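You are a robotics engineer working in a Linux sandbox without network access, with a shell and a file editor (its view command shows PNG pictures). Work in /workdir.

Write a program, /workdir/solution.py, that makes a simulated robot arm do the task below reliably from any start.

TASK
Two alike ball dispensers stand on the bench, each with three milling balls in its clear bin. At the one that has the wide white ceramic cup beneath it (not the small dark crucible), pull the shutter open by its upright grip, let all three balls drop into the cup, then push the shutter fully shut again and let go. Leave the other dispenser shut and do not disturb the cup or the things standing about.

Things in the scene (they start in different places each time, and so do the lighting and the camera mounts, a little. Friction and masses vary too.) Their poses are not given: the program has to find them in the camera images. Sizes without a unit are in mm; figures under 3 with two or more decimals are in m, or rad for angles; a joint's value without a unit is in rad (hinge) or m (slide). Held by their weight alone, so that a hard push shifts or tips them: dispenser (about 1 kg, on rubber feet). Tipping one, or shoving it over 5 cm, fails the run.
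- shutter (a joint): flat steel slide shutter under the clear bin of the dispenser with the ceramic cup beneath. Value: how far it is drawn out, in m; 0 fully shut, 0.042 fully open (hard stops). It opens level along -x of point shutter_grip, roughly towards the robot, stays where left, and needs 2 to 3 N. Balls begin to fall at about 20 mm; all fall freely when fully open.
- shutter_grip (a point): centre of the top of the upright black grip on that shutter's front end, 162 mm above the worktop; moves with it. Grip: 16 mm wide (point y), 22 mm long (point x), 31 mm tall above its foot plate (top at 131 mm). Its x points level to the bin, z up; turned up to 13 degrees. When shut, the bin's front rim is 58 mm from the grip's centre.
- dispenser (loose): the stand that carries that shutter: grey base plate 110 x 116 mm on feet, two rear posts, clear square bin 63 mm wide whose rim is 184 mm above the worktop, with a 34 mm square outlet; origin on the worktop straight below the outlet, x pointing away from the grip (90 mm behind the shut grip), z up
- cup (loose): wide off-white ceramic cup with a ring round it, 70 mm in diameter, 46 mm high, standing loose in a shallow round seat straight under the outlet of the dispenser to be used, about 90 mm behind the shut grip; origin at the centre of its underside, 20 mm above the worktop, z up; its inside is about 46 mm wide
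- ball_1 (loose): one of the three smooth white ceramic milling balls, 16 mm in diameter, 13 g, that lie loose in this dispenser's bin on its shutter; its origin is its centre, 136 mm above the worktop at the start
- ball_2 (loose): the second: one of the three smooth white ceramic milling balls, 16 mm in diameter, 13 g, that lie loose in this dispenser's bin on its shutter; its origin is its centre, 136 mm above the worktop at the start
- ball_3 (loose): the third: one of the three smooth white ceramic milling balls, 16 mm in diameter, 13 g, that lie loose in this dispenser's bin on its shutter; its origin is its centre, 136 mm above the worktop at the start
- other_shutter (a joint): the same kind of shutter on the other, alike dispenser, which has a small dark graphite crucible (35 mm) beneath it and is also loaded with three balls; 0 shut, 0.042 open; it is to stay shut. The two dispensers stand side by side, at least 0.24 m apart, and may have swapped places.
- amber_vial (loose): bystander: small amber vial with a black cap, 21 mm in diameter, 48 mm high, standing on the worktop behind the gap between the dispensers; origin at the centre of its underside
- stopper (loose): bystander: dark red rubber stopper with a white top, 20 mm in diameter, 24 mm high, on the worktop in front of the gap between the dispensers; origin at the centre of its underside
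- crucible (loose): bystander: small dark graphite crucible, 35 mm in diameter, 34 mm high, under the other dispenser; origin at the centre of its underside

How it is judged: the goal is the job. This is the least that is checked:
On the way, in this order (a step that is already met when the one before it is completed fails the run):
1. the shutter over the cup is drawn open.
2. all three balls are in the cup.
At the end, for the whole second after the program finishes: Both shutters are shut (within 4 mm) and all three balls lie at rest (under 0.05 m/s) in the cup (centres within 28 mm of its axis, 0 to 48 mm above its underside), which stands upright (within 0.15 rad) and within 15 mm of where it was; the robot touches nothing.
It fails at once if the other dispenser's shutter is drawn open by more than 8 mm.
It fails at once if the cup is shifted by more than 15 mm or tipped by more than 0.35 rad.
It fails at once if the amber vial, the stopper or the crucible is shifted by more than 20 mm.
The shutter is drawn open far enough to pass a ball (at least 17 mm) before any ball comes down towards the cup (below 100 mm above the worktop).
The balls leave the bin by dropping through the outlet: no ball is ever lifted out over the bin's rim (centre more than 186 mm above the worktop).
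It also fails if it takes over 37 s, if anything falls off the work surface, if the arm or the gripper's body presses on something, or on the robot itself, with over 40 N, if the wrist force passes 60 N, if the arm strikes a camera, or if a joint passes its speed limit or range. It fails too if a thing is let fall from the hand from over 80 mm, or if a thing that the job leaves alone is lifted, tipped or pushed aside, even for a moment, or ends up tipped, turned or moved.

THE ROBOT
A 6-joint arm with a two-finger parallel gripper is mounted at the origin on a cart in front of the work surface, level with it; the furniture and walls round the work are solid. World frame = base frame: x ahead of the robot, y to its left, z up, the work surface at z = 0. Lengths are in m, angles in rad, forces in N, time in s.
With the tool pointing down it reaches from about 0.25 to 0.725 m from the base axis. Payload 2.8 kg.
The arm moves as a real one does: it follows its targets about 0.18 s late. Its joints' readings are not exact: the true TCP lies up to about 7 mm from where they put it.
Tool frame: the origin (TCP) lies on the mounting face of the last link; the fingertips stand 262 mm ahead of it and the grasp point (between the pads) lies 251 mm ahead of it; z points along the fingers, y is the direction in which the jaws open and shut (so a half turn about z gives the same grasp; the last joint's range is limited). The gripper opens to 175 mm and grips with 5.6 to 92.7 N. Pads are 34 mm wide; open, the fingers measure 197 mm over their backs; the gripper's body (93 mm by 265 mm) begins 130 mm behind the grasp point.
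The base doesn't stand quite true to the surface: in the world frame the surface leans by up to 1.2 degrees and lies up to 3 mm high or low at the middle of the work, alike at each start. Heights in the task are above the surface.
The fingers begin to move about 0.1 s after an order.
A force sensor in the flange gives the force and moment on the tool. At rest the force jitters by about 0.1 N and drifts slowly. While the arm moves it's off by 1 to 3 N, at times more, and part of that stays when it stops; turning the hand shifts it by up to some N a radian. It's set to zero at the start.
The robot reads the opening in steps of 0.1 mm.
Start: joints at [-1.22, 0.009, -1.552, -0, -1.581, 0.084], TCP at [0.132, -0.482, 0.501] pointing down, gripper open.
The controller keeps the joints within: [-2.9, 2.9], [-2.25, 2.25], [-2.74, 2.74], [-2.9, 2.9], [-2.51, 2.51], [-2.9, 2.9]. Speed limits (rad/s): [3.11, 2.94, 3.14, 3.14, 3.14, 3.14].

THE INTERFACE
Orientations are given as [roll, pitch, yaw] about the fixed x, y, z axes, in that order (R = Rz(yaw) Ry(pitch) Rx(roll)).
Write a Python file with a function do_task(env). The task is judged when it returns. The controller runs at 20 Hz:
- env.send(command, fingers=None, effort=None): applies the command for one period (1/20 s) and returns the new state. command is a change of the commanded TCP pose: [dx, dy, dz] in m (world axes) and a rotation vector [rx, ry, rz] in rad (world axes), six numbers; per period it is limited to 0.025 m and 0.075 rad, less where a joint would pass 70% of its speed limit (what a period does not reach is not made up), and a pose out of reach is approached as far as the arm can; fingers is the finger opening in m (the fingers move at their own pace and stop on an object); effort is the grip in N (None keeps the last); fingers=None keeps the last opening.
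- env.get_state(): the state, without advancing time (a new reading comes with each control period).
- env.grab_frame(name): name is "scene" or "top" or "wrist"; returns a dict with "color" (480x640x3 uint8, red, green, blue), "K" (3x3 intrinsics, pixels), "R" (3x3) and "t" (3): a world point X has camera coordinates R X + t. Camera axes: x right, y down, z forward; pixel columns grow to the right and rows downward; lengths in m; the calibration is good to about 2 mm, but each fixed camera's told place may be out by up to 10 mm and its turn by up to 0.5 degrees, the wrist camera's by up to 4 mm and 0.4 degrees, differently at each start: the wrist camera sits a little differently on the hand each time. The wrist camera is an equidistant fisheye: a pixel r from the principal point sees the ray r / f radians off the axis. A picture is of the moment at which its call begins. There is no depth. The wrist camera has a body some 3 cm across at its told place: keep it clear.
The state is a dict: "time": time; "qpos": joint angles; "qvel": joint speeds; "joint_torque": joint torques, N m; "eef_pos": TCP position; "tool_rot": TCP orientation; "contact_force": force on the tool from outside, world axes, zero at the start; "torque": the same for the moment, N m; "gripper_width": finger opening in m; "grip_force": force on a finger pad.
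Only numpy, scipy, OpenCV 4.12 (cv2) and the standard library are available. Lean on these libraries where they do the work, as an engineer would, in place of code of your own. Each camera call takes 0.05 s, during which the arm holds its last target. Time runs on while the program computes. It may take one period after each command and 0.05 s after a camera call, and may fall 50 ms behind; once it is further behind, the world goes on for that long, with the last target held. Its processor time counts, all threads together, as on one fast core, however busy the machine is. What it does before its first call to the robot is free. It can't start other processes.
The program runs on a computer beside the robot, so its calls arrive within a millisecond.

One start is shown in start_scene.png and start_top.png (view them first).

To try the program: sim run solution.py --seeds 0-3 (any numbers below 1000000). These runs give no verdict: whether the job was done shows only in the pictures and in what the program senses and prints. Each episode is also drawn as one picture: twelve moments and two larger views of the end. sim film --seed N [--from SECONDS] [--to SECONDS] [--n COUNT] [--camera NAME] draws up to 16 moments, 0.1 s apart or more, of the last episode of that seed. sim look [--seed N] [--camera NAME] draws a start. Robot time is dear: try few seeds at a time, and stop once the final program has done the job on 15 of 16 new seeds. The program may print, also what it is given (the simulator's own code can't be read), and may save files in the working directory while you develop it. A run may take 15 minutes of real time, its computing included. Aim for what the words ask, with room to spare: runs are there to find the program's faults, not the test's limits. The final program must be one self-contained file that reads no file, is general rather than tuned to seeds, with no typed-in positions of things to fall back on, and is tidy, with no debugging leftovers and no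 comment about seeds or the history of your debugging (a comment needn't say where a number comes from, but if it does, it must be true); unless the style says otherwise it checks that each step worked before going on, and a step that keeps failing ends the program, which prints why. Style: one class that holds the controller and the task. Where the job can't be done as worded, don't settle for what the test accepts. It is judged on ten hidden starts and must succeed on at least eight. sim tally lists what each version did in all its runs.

View /workdir/start_scene.png

View /workdir/start_top.png

```bash
cd /workdir; ls -la; sim --help; nproc; python3 -c "import cv2,scipy,numpy;print(cv2.__version__,scipy.__version__,numpy.__version__)"
```

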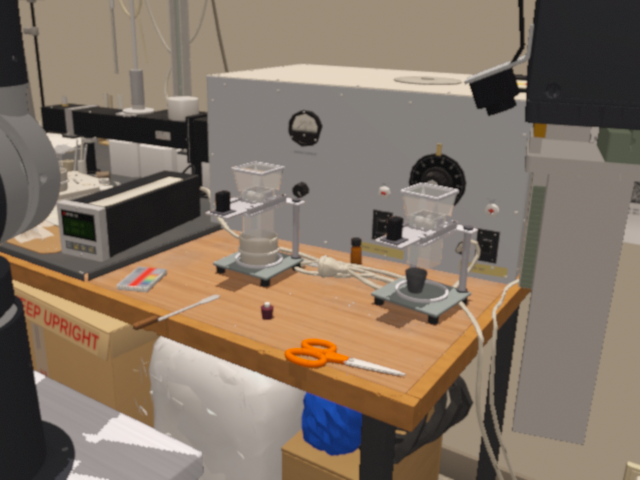

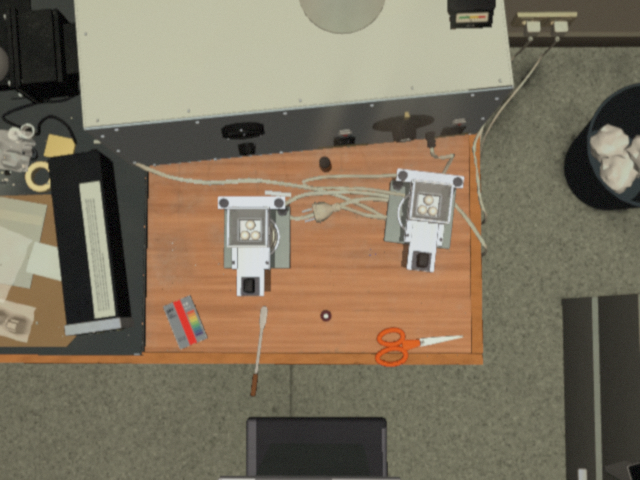

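```text
total 780
drwxr-xr-x  3 agent agent   4096 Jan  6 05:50 .
drwxr-xr-x 23 root  root    4096 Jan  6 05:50 ..
drwxr-xr-x  2 agent agent   4096 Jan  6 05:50 pics
-rw-r--r--  1 agent agent 345775 Jan  1  1970 start_scene.png
-rw-r--r--  1 agent agent 438032 Jan  1  1970 start_top.png
usage: sim [-h] {run,look,film,tally} ...

positional arguments:
  {run,look,film,tally}

options:
  -h, --help            show this help message and exit
4
4.12.0 1.16.1 2.3.5
```

```bash
cd /workdir; sim run --help; sim look --help; sim film --help; sim tally --help; ls pics; sim look --seed 1 --camera wrist
```

```text
usage: sim run [-h] [--seeds SEEDS] [--film] program

positional arguments:
  program

options:
  -h, --help     show this help message and exit
  --seeds SEEDS
  --film
usage: sim look [-h] [--seed SEED] [--camera CAMERA]

options:
  -h, --help       show this help message and exit
  --seed SEED
  --camera CAMERA
usage: sim film [-h] [--seed SEED] [--from START] [--to STOP] [--n N]
                [--camera CAMERA]

options:
  -h, --help       show this help message and exit
  --seed SEED
  --from START
  --to STOP
  --n N
  --camera CAMERA
usage: sim tally [-h] [program]

positional arguments:
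  program

options:
  -h, --help  show this help message and exit
picture: /workdir/pics/look_1.png
```

```bash
cd /workdir; mkdir -p d; cat > probe.py <<'E'
import numpy as np, pickle, time
def do_task(env):
    s=env.get_state(); print(s)
    fr={n:env.grab_frame(n) for n in("scene","top","wrist")}
    for n,f in fr.items(): print(n,f['K'],f['R'],-f['R'].T@f['t'], f.keys())
    pickle.dump((s,fr),open('d/p_%d.pkl'%(time.time()*1000),'wb'))
E
sim run probe.py --seeds 0-5 | head -70; ls d pics
```

View /workdir/pics/look_1.png

```text
seed 0: ran (1.45 s)
  peaks (forces smoothed over 0.04 s; joint_speed as a share of its limit): {'wrist_N': 0.03, 'joint_speed': 0.0}
  printed:
    {'time': 0.0, 'qpos': array([-1.22040508e+00,  8.92569913e-03, -1.55233491e+00,  1.10430759e-04,
           -1.58089356e+00,  8.35919069e-02]), 'qvel': array([ 3.54410090e-04, -1.47330134e-04, -1.29057585e-04, -2.09465170e-04,
           -6.73862456e-06, -3.78426994e-05]), 'joint_torque': array([ 1.29354151e-01, -2.59997922e+01,  3.13726099e+01, -1.50828824e+00,
           -5.11386037e-02,  2.15800767e-03]), 'eef_pos': array([ 0.1318493 , -0.4823732 ,  0.50063333]), 'tool_rot': array([-3.14152950e+00,  5.68776183e-04, -1.30399589e+00]), 'contact_force': array([0., 0., 0.]), 'torque': array([-8.96899498e-05, -1.26196625e-03,  7.63376508e-04]), 'grip_force': 0.0, 'gripper_width': 0.174928}
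    scene [[647.83253503   0.         316.23765841]
     [  0.         647.83253503 235.77771377]
     [  0.           0.           1.        ]] [[ 0.54545803 -0.83720631 -0.03951103]
     [-0.27909138 -0.13697889 -0.95044452]
     [ 0.79030598  0.52945479 -0.30837331]] [-0.23999972 -0.57360431  0.42182726] dict_keys(['color', 'K', 'R', 't'])
    top [[822.73039801   0.         318.55220989]
     [  0.         822.73039801 245.15828042]
     [  0.           0.           1.        ]] [[-1.59736231e-04 -9.99999693e-01 -7.67080947e-04]
     [-9.97941353e-01  2.08602478e-04 -6.41327663e-02]
     [ 6.41329066e-02  7.55257472e-04 -9.97941080e-01]] [ 0.47836985 -0.01867691  1.43142913] dict_keys(['color', 'K', 'R', 't'])
    wrist [[375.55992067   0.         318.3731079 ]
     [  0.         375.55992067 239.82408304]
     [  0.           0.           1.        ]] [[-9.64633090e-01 -2.63595808e-01  5.02449798e-04]
     [-2.58250858e-01  9.45451652e-01  1.98564013e-01]
     [-5.28156835e-02  1.91411660e-01 -9.80087792e-01]] [ 0.14732973 -0.55240771  0.47972215] dict_keys(['color', 'K', 'R', 't'])
seed 1: ran (1.45 s)
  peaks (forces smoothed over 0.04 s; joint_speed as a share of its limit): {'wrist_N': 0.03, 'joint_speed': 0.0}
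  printed:
    {'time': 0.0, 'qpos': array([-1.22040136e+00,  8.92911487e-03, -1.55234011e+00,  1.06720794e-04,
           -1.58089250e+00,  8.36017654e-02]), 'qvel': array([-2.35888586e-04,  2.68789264e-04, -3.15705343e-06,  1.10277102e-04,
            1.63587833e-03,  7.06978670e-04]), 'joint_torque': array([ 1.30543705e-01, -2.60069855e+01,  3.13753249e+01, -1.50747360e+00,
           -4.50768990e-02,  5.07209070e-03]), 'eef_pos': array([ 0.13185065, -0.48237303,  0.50062924]), 'tool_rot': array([-3.14153383e+00,  5.76001328e-04, -1.30400206e+00]), 'contact_force': array([0., 0., 0.]), 'torque': array([0.01462691, 0.00975071, 0.00551158]), 'grip_force': 0.0, 'gripper_width': 0.174928}
    scene [[647.83253503   0.         316.23765841]
     [  0.         647.83253503 235.77771377]
     [  0.           0.           1.        ]] [[ 0.55298998 -0.83312053 -0.01059574]
     [-0.26250998 -0.16214537 -0.95120838]
     [ 0.79075318  0.52879019 -0.30836722]] [-0.22210641 -0.55404865  0.42058243] dict_keys(['color', 'K', 'R', 't'])
    top [[822.73039801   0.         318.55220989]
     [  0.         822.73039801 245.15828042]
     [  0.           0.           1.        ]] [[-0.01914044 -0.99981619  0.00111336]
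     [-0.9990197   0.01908071 -0.03994459]
     [ 0.039916   -0.00187683 -0.99920128]] [ 0.47314652 -0.02784208  1.42378646] dict_keys(['color', 'K', 'R', 't'])
    wrist [[375.55992067   0.         318.3731079 ]
     [  0.         375.55992067 239.82408304]
     [  0.           0.           1.        ]] [[-9.64633090e-01 -2.63595808e-01  5.02449798e-04]
     [-2.58250858e-01  9.45451652e-01  1.98564013e-01]
     [-5.28156835e-02  1.91411660e-01 -9.80087792e-01]] [ 0.14733368 -0.55240704  0.47972224] dict_keys(['color', 'K', 'R', 't'])
seed 2: ran (1.45 s)
  peaks (forces smoothed over 0.04 s; joint_speed as a share of its limit): {'wrist_N': 0.03, 'joint_speed': 0.0}
  printed:
    {'time': 0.0, 'qpos': array([-1.22039634e+00,  8.92924245e-03, -1.55233771e+00,  1.10083193e-04,
           -1.58089656e+00,  8.36047556e-02]), 'qvel': array([-0.00034234, -0.00026417,  0.00126861,  0.00045379,  0.00122226,
           -0.00066551]), 'joint_torque': array([ 1.29373857e-01, -2.60118208e+01,  3.13723956e+01, -1.50839759e+00,
           -5.06408564e-02, -3.98760811e-03]), 'eef_pos': array([ 0.13185345, -0.48237199,  0.50063019]), 'tool_rot': array([-3.14153063e+00,  5.78061504e-04, -1.30400000e+00]), 'contact_force': array([0., 0., 0.]), 'torque': array([-0.00022454,  0.00212497,  0.00160243]), 'grip_force': 0.0, 'gripper_width': 0.174928}
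    scene [[647.83253503   0.         316.23765841]
     [  0.         647.83253503 235.77771377]
     [  0.           0.           1.        ]] [[ 0.55258514 -0.83344003 -0.00523223]
     [-0.26574162 -0.17023424 -0.94889498]
     [ 0.78995636  0.52573569 -0.31554862]] [-0.24591459 -0.57069078  0.42650012] dict_keys(['color', 'K', 'R', 't'])
    top [[822.73039801   0.         318.55220989]
     [  0.         822.73039801 245.15828042]
     [  0.           0.           1.        ]] [[-0.03007503 -0.99951706 -0.00781963]
     [-0.99752797  0.03051041 -0.06330134]
     [ 0.06350935  0.00589651 -0.99796382]] [ 0.46315375 -0.0373471   1.45717456] dict_keys(['color', 'K', 'R', 't'])
    wrist [[375.55992067   0.         318.3731079 ]
     [  0.         375.55992067 239.82408304]
     [  0.           0.           1.        ]] [[-9.64633090e-01 -2.63595808e-01  5.02449798e-04]
     [-2.58250858e-01  9.45451652e-01  1.98564013e-01]
     [-5.28156835e-02  1.91411660e-01 -9.80087792e-01]] [ 0.14734295 -0.55240317  0.47971971] dict_keys(['color', 'K', 'R', 't'])
seed 3: ran (1.45 s)
  peaks (forces smoothed over 0.04 s; joint_speed as a share of its limit): {'wrist_N': 0.03, 'joint_speed': 0.0}
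  printed:
    {'time': 0.0, 'qpos': array([-1.22039995e+00,  8.92857182e-03, -1.55234144e+00,  1.09659629e-04,
d:
p_1799214660320.pkl
p_1799214661068.pkl
p_1799214661288.pkl
p_1799214661338.pkl

pics:
look_1.png
```

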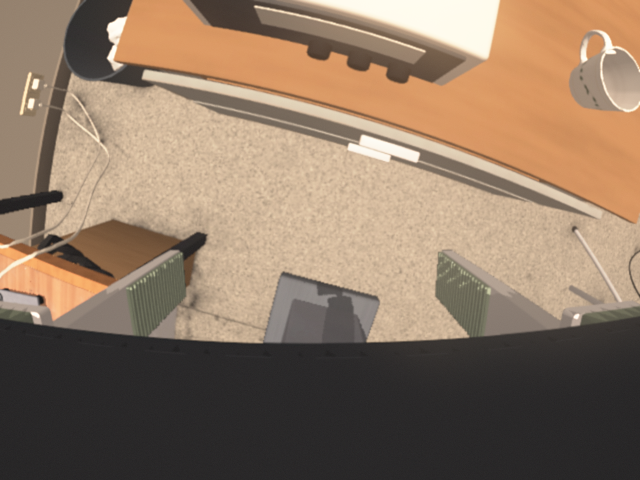

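```bash
cd /workdir; cat > v.py <<'E'
import pickle,glob,cv2,numpy as np
from scipy.spatial.transform import Rotation as Ro
T=[];S=[]
for p in sorted(glob.glob('d/p_*.pkl')):
    s,fr=pickle.load(open(p,'rb'))
    T.append(cv2.resize(fr['top']['color'][130:370,140:540,::-1],None,fx=2,fy=2,interpolation=cv2.INTER_CUBIC))
    S.append(cv2.resize(fr['scene']['color'][130:370,140:540,::-1],None,fx=2,fy=2,interpolation=cv2.INTER_CUBIC))
Rt=Ro.from_euler('xyz',s['tool_rot']).as_matrix(); f=fr['wrist']
print(Rt.T@(-f['R'].T@f['t']-s['eef_pos']), Rt.T@f['R'].T, Rt)
cv2.imwrite('a.png',np.vstack([np.hstack(x) for x in zip(T,S)]))
E
python3 v.py
```

View /workdir/a.png

```text
[0.07164926 0.00352313 0.02087056] [[-5.51208446e-05 -9.80200958e-01 -1.98005250e-01]
 [ 9.99999842e-01 -1.64710899e-04  5.37000635e-04]
 [-5.58982159e-04 -1.98005189e-01  9.80200812e-01]] [[ 2.63648693e-01 -9.64618763e-01 -9.57530262e-05]
 [-9.64618599e-01 -2.63648704e-01  5.64876137e-04]
 [-5.70135282e-04 -5.65637052e-05 -9.99999836e-01]]
```

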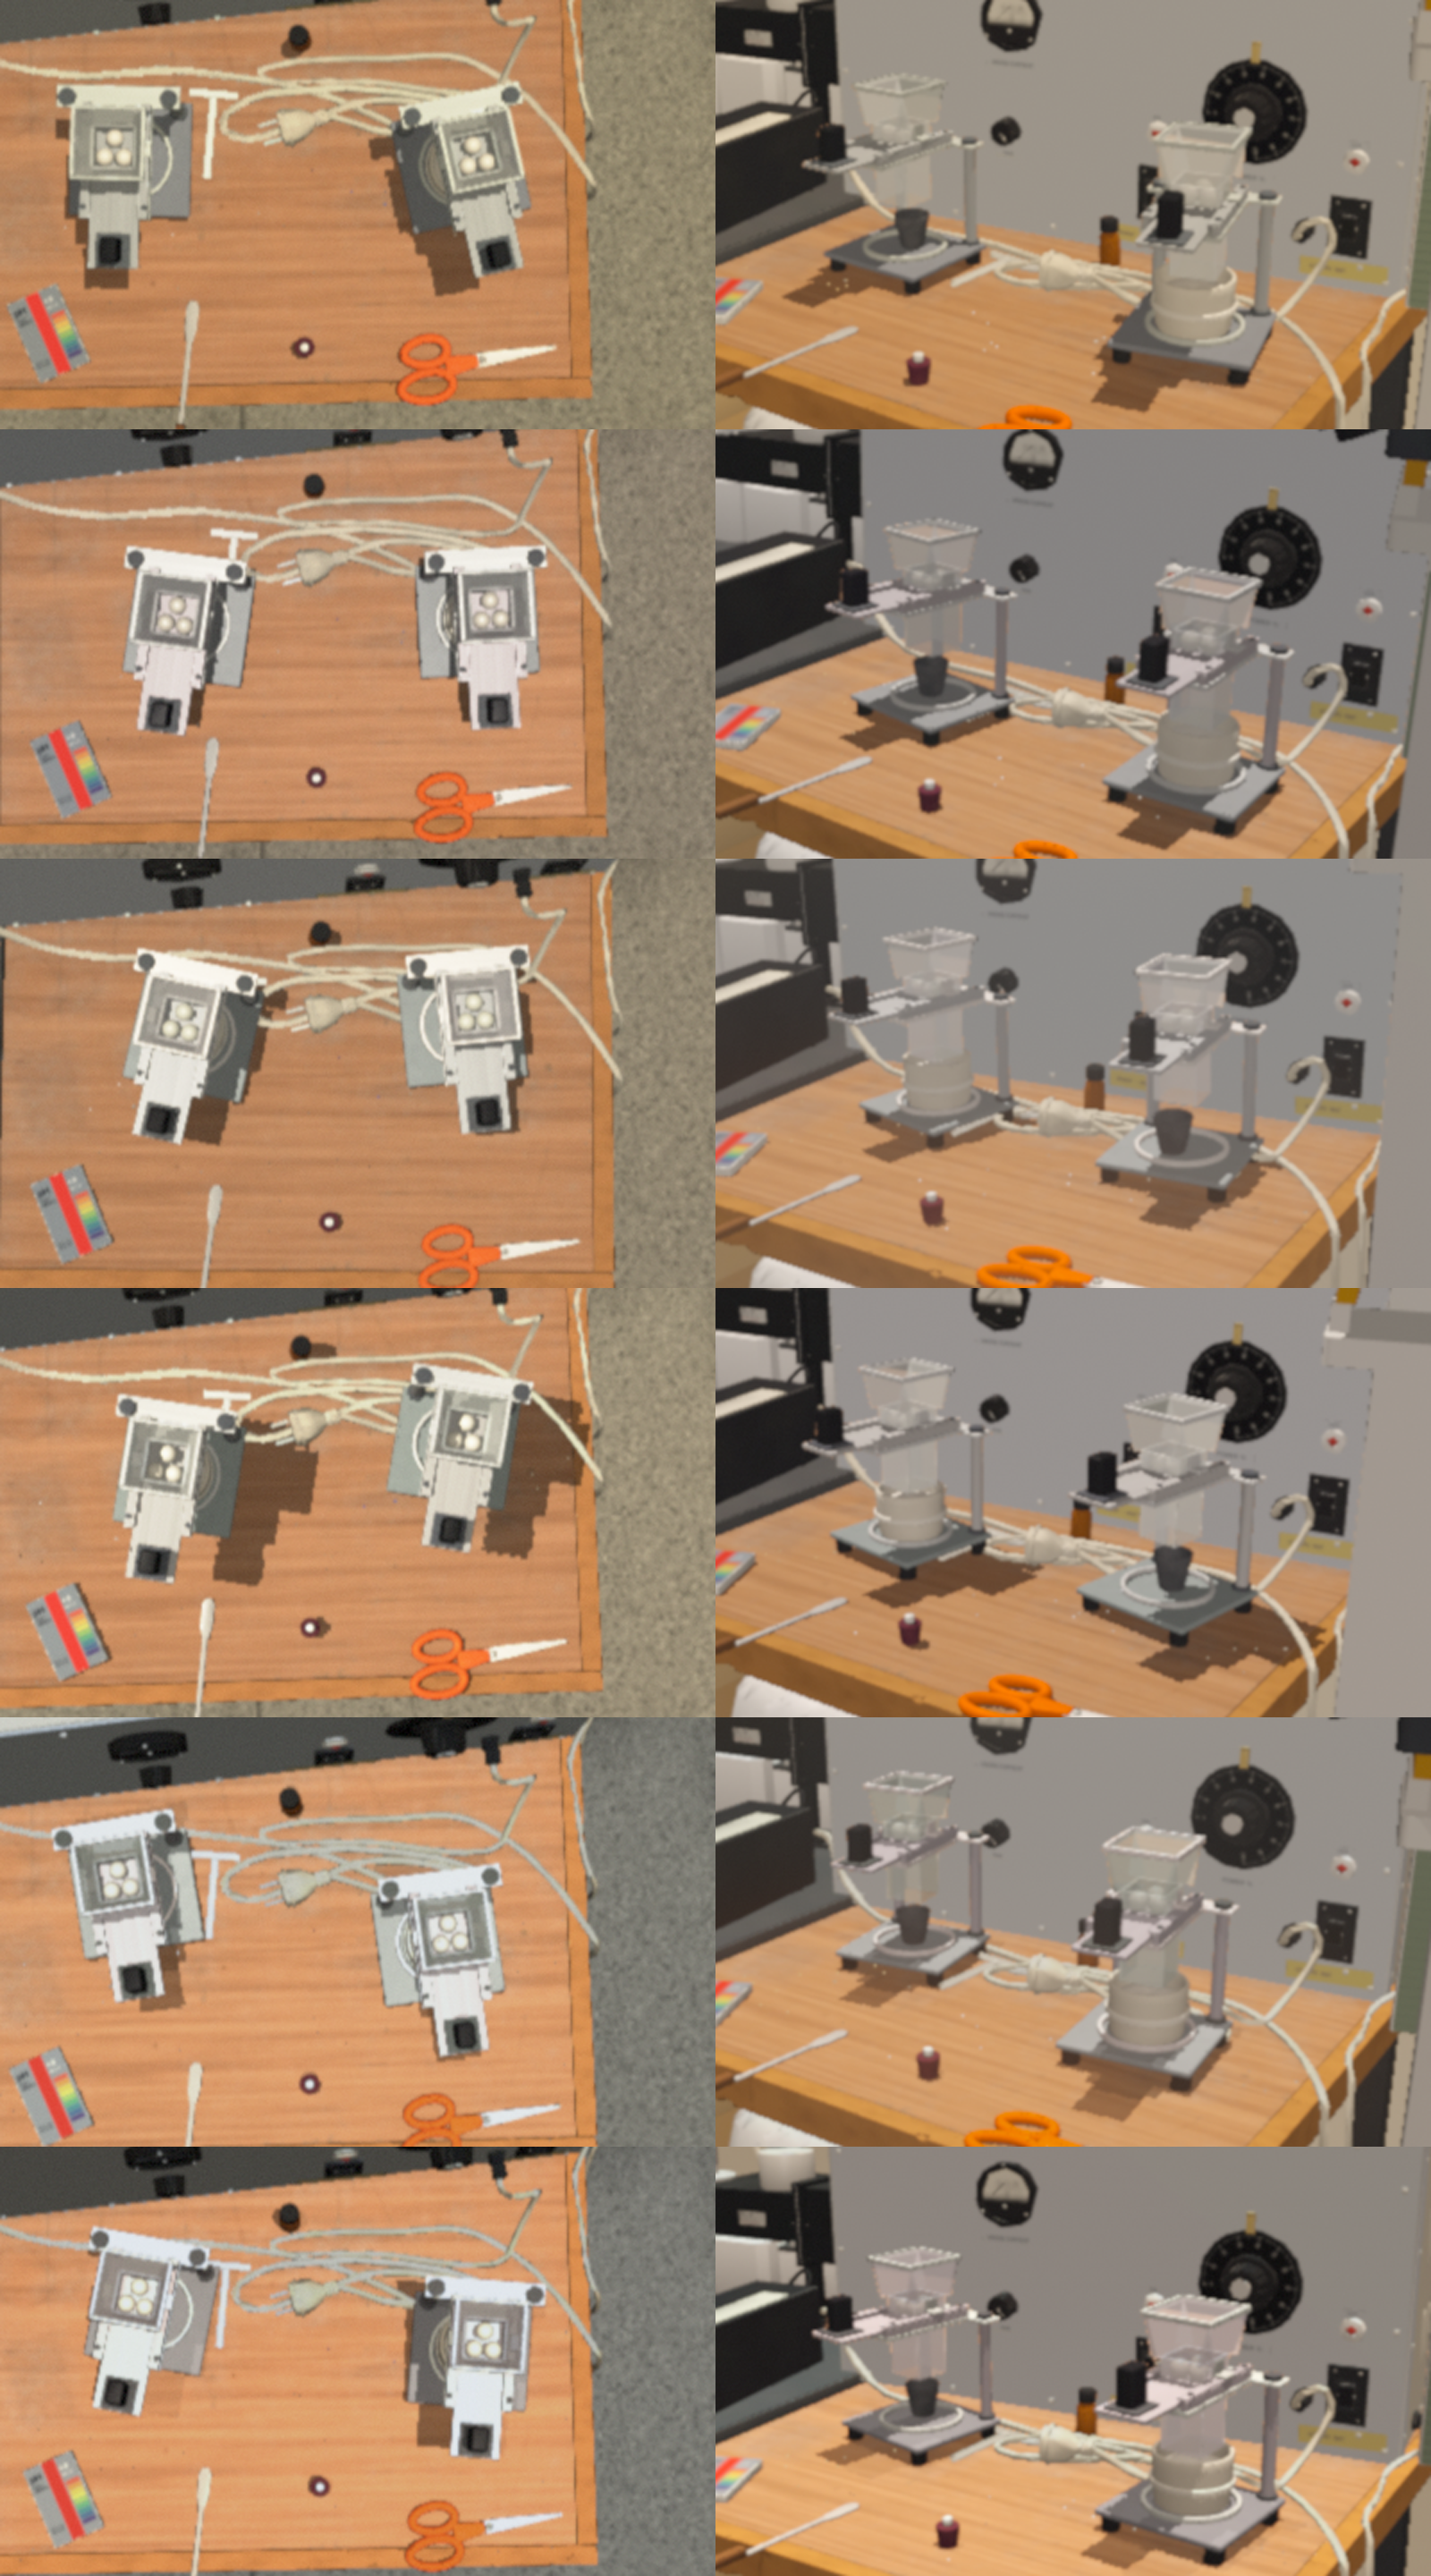

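```bash
cd /workdir; cat > v.py <<'E'
import pickle,glob,cv2,numpy as np
T=[]
for p in sorted(glob.glob('d/p_*.pkl'))[:3]:
    s,fr=pickle.load(open(p,'rb')); f=fr['top']
    xs=0.72-np.arange(600)*.0005; ys=0.25-np.arange(1100)*.0005
    Y,X=np.meshgrid(ys,xs); P=np.stack([X,Y,X*0+.135],-1)@f['R'].T+f['t']; uv=(P@f['K'].T); uv=(uv[...,:2]/uv[...,2:]).astype('f4')
    T.append(cv2.remap(f['color'],uv,None,cv2.INTER_CUBIC)[...,::-1])
cv2.imwrite('a.png',np.vstack(T))
E
python3 v.py
```

View /workdir/a.png

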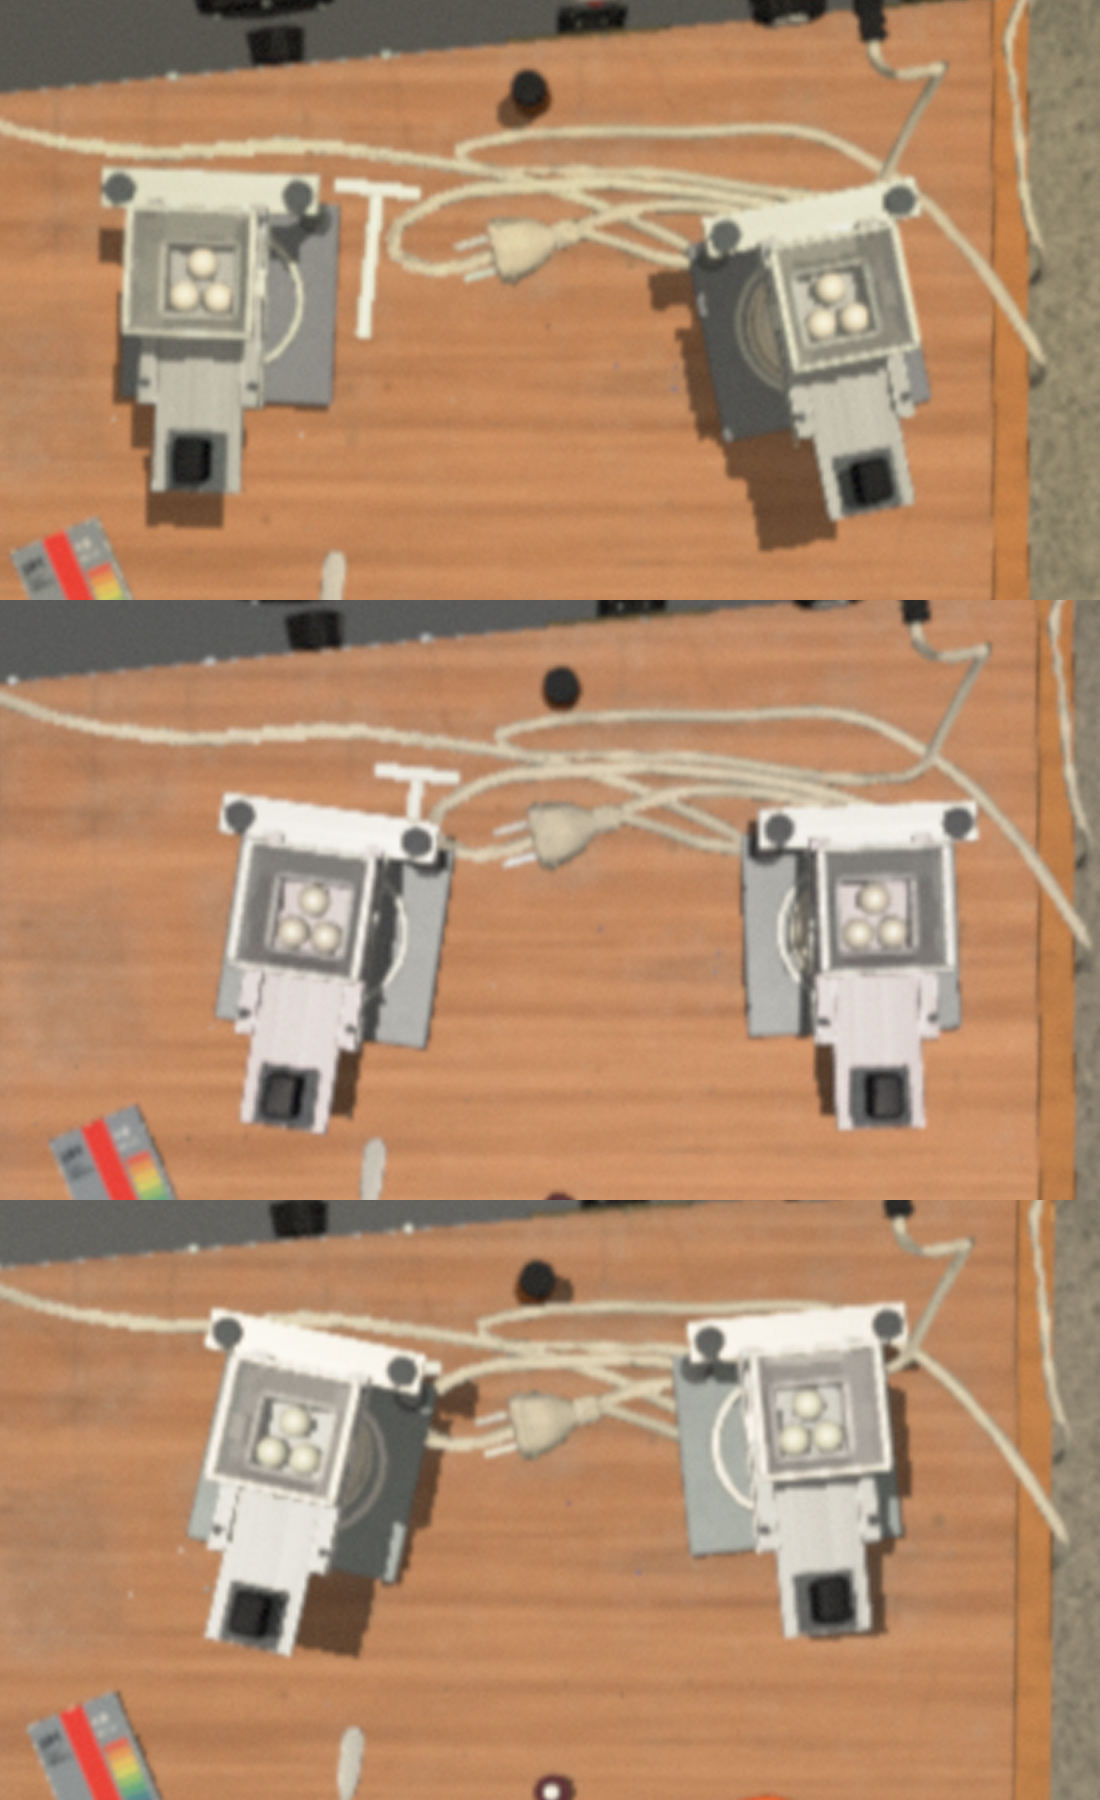

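```bash
cd /workdir; cat > probe2.py <<'E'
import numpy as np, pickle, time, cv2
from scipy.spatial.transform import Rotation as Ro
def project(f,P,fish=False):
    c=P@f['R'].T+f['t']; K=f['K']
    if fish:
        r=np.hypot(c[...,0],c[...,1])+1e-12; n=c[...,:2]*(np.arctan2(r,c[...,2])/r)[...,None]
    else: n=c[...,:2]/c[...,2:]
    return n*[K[0,0],K[1,1]]+K[:2,2]
def template(yaw,res):
    g=np.arange(-round(.08/res),round(.08/res)+1)*res
    g2=np.arange(-round(.115/res),round(.07/res)+1)*res
    X,Y=np.meshgrid(g2,g,indexing='ij')
    x=np.cos(yaw)*X+np.sin(yaw)*Y; y=np.abs(-np.sin(yaw)*X+np.cos(yaw)*Y)
    cap=np.hypot(x-.045,y-.045)
    foot=np.maximum(abs(x+.09),y)
    light=((abs(x-.046)<.008)&(y<.053)&(cap>.009))|((x>-.104)&(x<-.04)&(y<.021)&(foot>.016))
    dark=(cap<.006)|(foot<.013)
    return (light/light.sum()-dark/dark.sum()).astype('f4'),(-g2[0],-g[0])
def find(f):
    res=.002; xs=np.arange(.25,.85,res); ys=np.arange(-.45,.45,res)
    X,Y=np.meshgrid(xs,ys,indexing='ij')
    im=cv2.remap(f['color'],project(f,np.stack([X,Y,X*0+.135],-1)).astype('f4'),None,cv2.INTER_LINEAR).min(2).astype('f4')
    yaws=np.radians(np.arange(-18,19,2)); sc=[]
    for a in yaws:
        t,o=template(a,res); m=(t!=0).astype('f4')
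        sc.append(np.nan_to_num(cv2.matchTemplate(im,np.sign(t),cv2.TM_CCOEFF_NORMED,mask=m),posinf=0,neginf=0))
    sc=np.array(sc); out=[]
    for k in range(3):
        a,i,j=np.unravel_index(sc.argmax(),sc.shape); out.append((xs[i]+o[0],ys[j]+o[1],yaws[a],sc[a,i,j]))
        sc[:,max(0,i-40):i+40,max(0,j-40):j+40]=0
    return out
def do_task(env):
    s=env.get_state(); log=[]
    fr={n:env.grab_frame(n) for n in("scene","top","wrist")}; log.append((s,fr))
    d=find(fr['top']); print(d)
    x,y,a,_=d[0]
    cmd=[s['eef_pos'].copy(),Ro.from_euler('xyz',s['tool_rot'])]
    def move(p,R,T,fingers=None):
        n=int(T*20); p0,R0=cmd; rv=(R*R0.inv()).as_rotvec(); u=np.linspace(0,1,n+1); u=u*u*(3-2*u)
        for du in np.diff(u): env.send(np.r_[(p-p0)*du,rv*du],fingers=fingers)
        cmd[:]=[p,R]
        for i in range(12): s=env.send(np.zeros(6))
        print(s['time'],s['eef_pos']-p,s['contact_force'],s['qpos'],s['gripper_width'])
        log.append((s,{n:env.grab_frame(n) for n in("scene","top","wrist")}))
    R=Ro.from_euler('xyz',[np.pi,0,a]); ex=np.array([np.cos(a),np.sin(a),0]); ey=np.array([-ex[1],ex[0],0])
    g=np.array([x,y,.162+.262])-.09*ex
    move(g+[0,0,.06],R,3,.05)
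    move(g+[0,0,.025],R,.8)
    move(g+[0,0,.025]-.04*ex,R,.8)
    move(g+[0,0,.025]+.04*ey,R,.8)
    move(g+[0,0,.025],R,.8,.016)
    pickle.dump((d,log),open('d/q_%d.pkl'%(time.time()*1000),'wb'))
E
cat > v.py <<'E'
import pickle,glob,cv2,numpy as np,time
from probe2 import *
for p in sorted(glob.glob('d/p_*.pkl')):
    s,fr=pickle.load(open(p,'rb')); t=time.time(); print(np.round(find(fr['top']),3).tolist(),time.time()-t)
E
python3 v.py
```

```text
[[0.568, -0.164, 0.209, 0.925], [0.58, 0.148, -0.035, 0.917], [0.54, -0.37, 0.314, 0.724]] 0.29546356201171875
[[0.562, -0.186, 0.035, 0.962], [0.562, 0.094, -0.14, 0.961], [0.366, -0.084, 0.0, 0.722]] 0.31624341011047363
[[0.6, 0.104, -0.209, 0.957], [0.608, -0.154, 0.105, 0.944], [0.366, -0.07, 0.0, 0.675]] 0.3025319576263428
[[0.6, -0.162, -0.209, 0.908], [0.58, 0.106, -0.175, 0.906], [0.66, -0.04, -0.314, 0.619]] 0.29952311515808105
[[0.55, -0.15, 0.105, 0.962], [0.606, 0.136, 0.14, 0.958], [0.454, 0.044, 0.0, 0.658]] 0.2864229679107666
[[0.604, 0.128, -0.209, 0.975], [0.556, -0.18, -0.105, 0.97], [0.452, -0.068, -0.314, 0.69]] 0.28614234924316406
```

```bash
cd /workdir; sim run probe2.py --seeds 0,2,3; cat > v.py <<'E'
import pickle,glob,cv2,numpy as np
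T=[]
for p in sorted(glob.glob('d/q_*.pkl')):
    d,log=pickle.load(open(p,'rb'))
    T.append(np.hstack([log[i][1]['wrist']['color'][:360,80:560,::-1] for i in (1,2,3,5)]))
T.append(np.hstack([log[i][1][c]['color'][:360,80:560,::-1] for i,c in ((2,'scene'),(2,'top'),(3,'scene'),(4,'wrist'))]))
cv2.imwrite('a.png',np.vstack(T))
E
python3 v.py
```

View /workdir/a.png

```text
seed 0: ran (11.57 s, 0.17 s of it while the program computed)
  peaks (forces smoothed over 0.04 s; joint_speed as a share of its limit): {'wrist_N': 0.96, 'joint_speed': 0.31}
  printed:
    [(np.float64(0.6000000000000002), np.float64(0.10400000000000041), np.float64(-0.20943951023931956), np.float32(0.9571545)), (np.float64(0.6080000000000002), np.float64(-0.1539999999999998), np.float64(0.10471975511965978), np.float32(0.94387436)), (np.float64(0.366), np.float64(-0.06999999999999974), np.float64(0.0), np.float32(0.6752909))]
    3.9167 [-0.00018146 -0.00012871  0.00040245] [-5.84547391 -1.80655686 -0.64479658] [ 3.14503939e-01  8.35709594e-02 -1.50801639e+00  8.66853413e-05
     -1.54939639e+00  5.24387772e-01] 0.049996
    5.4667 [-2.82226106e-05  7.41177701e-05  3.78615549e-04] [-5.6451941  -1.98756914  0.21862938] [ 3.14886016e-01  8.96937978e-02 -1.57239557e+00 -2.95496766e-04
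     -1.47887255e+00  5.24348028e-01] 0.049996
    7.0167 [ 9.91384895e-05 -2.75203283e-05  1.95687608e-04] [-5.48527316 -1.78417536 -0.17036553] [ 3.55610785e-01 -1.18570481e-02 -1.67716896e+00 -6.63308869e-04
     -1.47597968e+00  5.65264373e-01] 0.049996
    8.5667 [-1.27457266e-04 -6.29160002e-05  4.75931835e-04] [-5.69316154 -2.07324677 -0.01543337] [ 3.78441726e-01  1.41562036e-01 -1.51610567e+00 -6.62639892e-04
     -1.48310078e+00  5.87994469e-01] 0.049996
    10.1167 [-3.98954548e-05  2.22275282e-04  2.30735580e-04] [-5.19800512 -2.05210943  0.12451602] [ 3.15146408e-01  8.99409005e-02 -1.57242691e+00 -2.41082299e-04
     -1.47893821e+00  5.24367906e-01] 0.016008
seed 2: ran (11.57 s, 0.17 s of it while the program computed)
  peaks (forces smoothed over 0.04 s; joint_speed as a share of its limit): {'wrist_N': 0.84, 'joint_speed': 0.18}
  printed:
    [(np.float64(0.6000000000000002), np.float64(-0.1619999999999998), np.float64(-0.20943951023931956), np.float32(0.9082967)), (np.float64(0.5800000000000002), np.float64(0.10600000000000041), np.float64(-0.17453292519943295), np.float32(0.9056809)), (np.float64(0.6600000000000003), np.float64(-0.039999999999999716), np.float64(-0.3141592653589793), np.float32(0.6185173))]
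    3.9167 [-1.38999898e-04 -7.00230974e-05  3.58326214e-04] [-0.53617331  1.014196    0.20072978] [-1.94474445e-01  9.85308546e-02 -1.49217828e+00  1.07926278e-04
     -1.55001815e+00  1.52906182e-02] 0.049996
    5.4667 [-3.31407623e-05  3.63917147e-05  3.95035423e-04] [-0.12641521  1.38369961  0.42468278] [-1.94144633e-01  1.04257930e-01 -1.55678779e+00 -2.38590278e-04
     -1.47979404e+00  1.52923940e-02] 0.049996
    7.0167 [6.77609011e-05 1.62846854e-05 1.77178470e-04] [0.370076   1.15400674 0.25291328] [-1.92896637e-01 -8.90985312e-03 -1.67423786e+00 -2.39046854e-04
     -1.47585043e+00  1.65092047e-02] 0.049996
    8.5667 [-1.47524978e-04 -9.43526324e-05  4.18247383e-04] [-0.1891709   1.00171908 -0.10529219] [-1.18952685e-01  1.00981622e-01 -1.56025592e+00 -2.35887682e-04
     -1.47937246e+00  9.07806706e-02] 0.049996
    10.1167 [-3.13221697e-05  2.03906082e-04  3.11218597e-04] [ 0.13034464  1.50799331 -0.204604  ] [-1.93833769e-01  1.04287510e-01 -1.55692590e+00 -2.38681688e-04
     -1.47994713e+00  1.53040813e-02] 0.016008
seed 3: ran (11.59 s, 0.19 s of it while the program computed)
  peaks (forces smoothed over 0.04 s; joint_speed as a share of its limit): {'wrist_N': 0.97, 'joint_speed': 0.16}
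  printed:
    [(np.float64(0.5620000000000002), np.float64(-0.18599999999999983), np.float64(0.03490658503988659), np.float32(0.9620985)), (np.float64(0.5620000000000002), np.float64(0.0940000000000004), np.float64(-0.13962634015954636), np.float32(0.961019)), (np.float64(0.366), np.float64(-0.08399999999999976), np.float64(0.0), np.float32(0.7217842))]
    3.9417 [-1.58785923e-04 -6.90270416e-05  3.45713091e-04] [-2.06536776  0.0606182  -0.35880111] [-2.99132938e-01  3.25854477e-02 -1.56121378e+00  1.12567282e-04
     -1.54715765e+00 -3.33736562e-01] 0.049996
    5.4917 [-2.99393206e-05  5.78653304e-05  3.84218403e-04] [-1.18805699  0.0650987  -0.41723519] [-2.98818021e-01  3.85536196e-02 -1.62581771e+00  1.10494797e-04
     -1.47649552e+00 -3.33740663e-01] 0.049996
    7.0417 [2.58307167e-04 9.95435101e-06 1.90468219e-04] [-1.3352244  -0.12533638 -0.14937737] [-3.26614585e-01 -6.49020287e-02 -1.72869588e+00  1.10645883e-04
     -1.47606473e+00 -3.61641963e-01] 0.049996
    8.5917 [-2.97618743e-04 -8.03266009e-05  3.48046685e-04] [-1.50522591 -0.25851739 -0.6536165 ] [-2.22557138e-01 -3.84166252e-03 -1.66881082e+00  1.07878382e-04
     -1.47691729e+00 -2.57071255e-01] 0.049996
    10.1417 [4.16588585e-05 1.98806772e-04 3.40496644e-04] [-1.6422492   0.31710131 -0.10749536] [-2.98510833e-01  3.84473725e-02 -1.62601557e+00  1.11149038e-04
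     -1.47601851e+00 -3.33732959e-01] 0.016008
seed 0 drawn, picture: /workdir/pics/film_9_0.png
seed 2 drawn, picture: /workdir/pics/film_9_2.png
seed 3 drawn, picture: /workdir/pics/film_9_3.png
3 run
```

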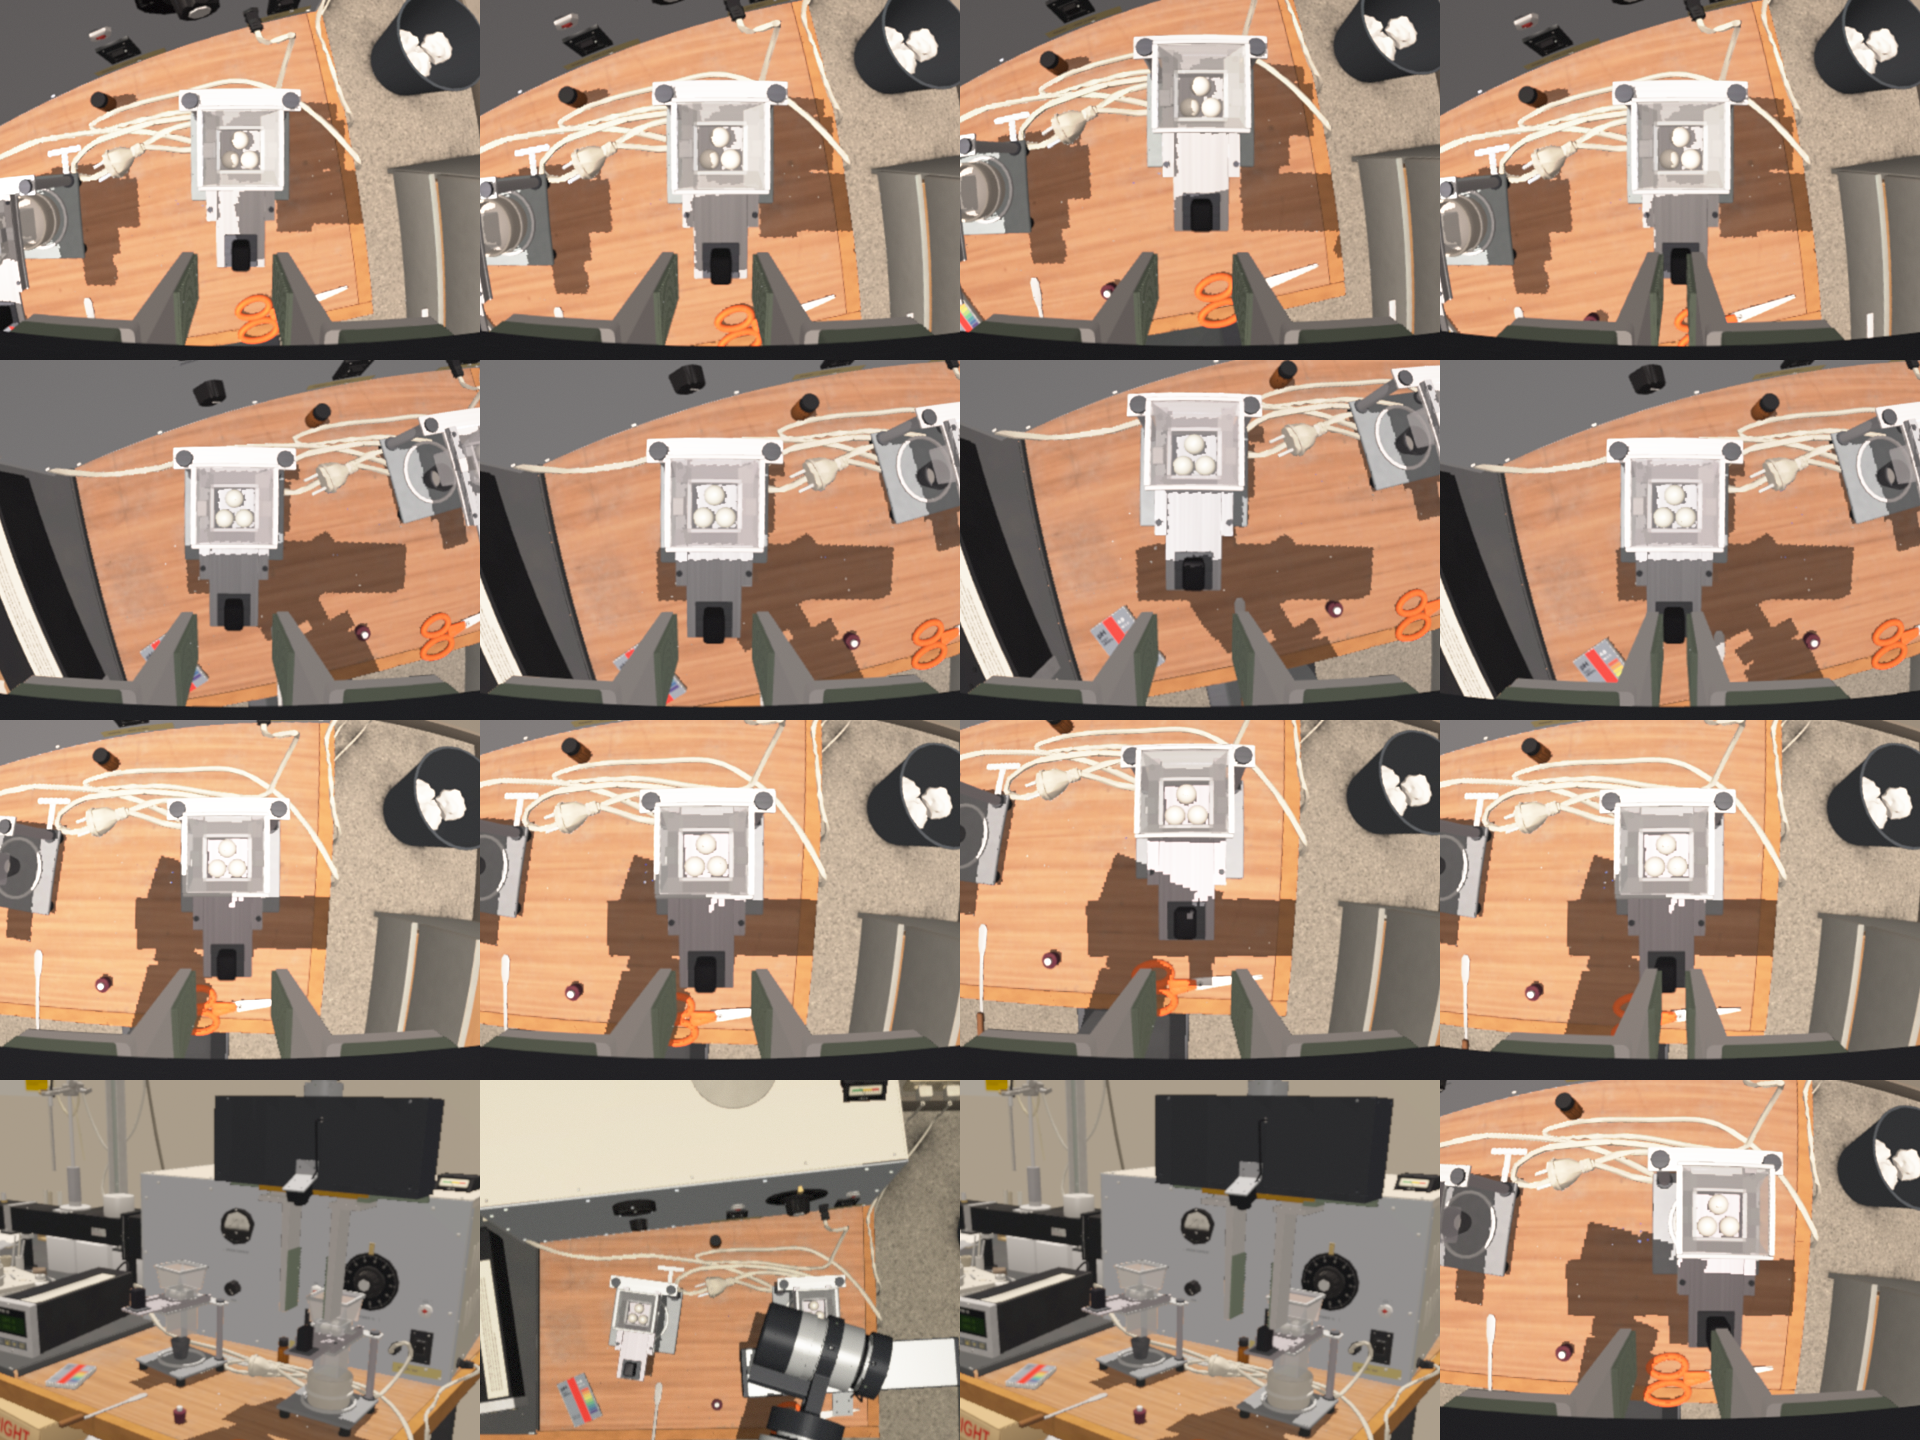

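```bash
cd /workdir; cat > v.py <<'E'
import pickle,glob,cv2,numpy as np
T=[]
for p in sorted(glob.glob('d/q_*.pkl')):
    d,log=pickle.load(open(p,'rb'))
    T.append(np.hstack([cv2.resize(((log[i][1]['wrist']['color'][y:y+290,230:410,::-1]/255)**.7*255).astype('u1'),None,fx=3,fy=3,interpolation=cv2.INTER_CUBIC) for i,y in ((2,60),(3,20),(5,60))]))
cv2.imwrite('a.png',np.vstack(T[:2]))
E
python3 v.py
```

View /workdir/a.png

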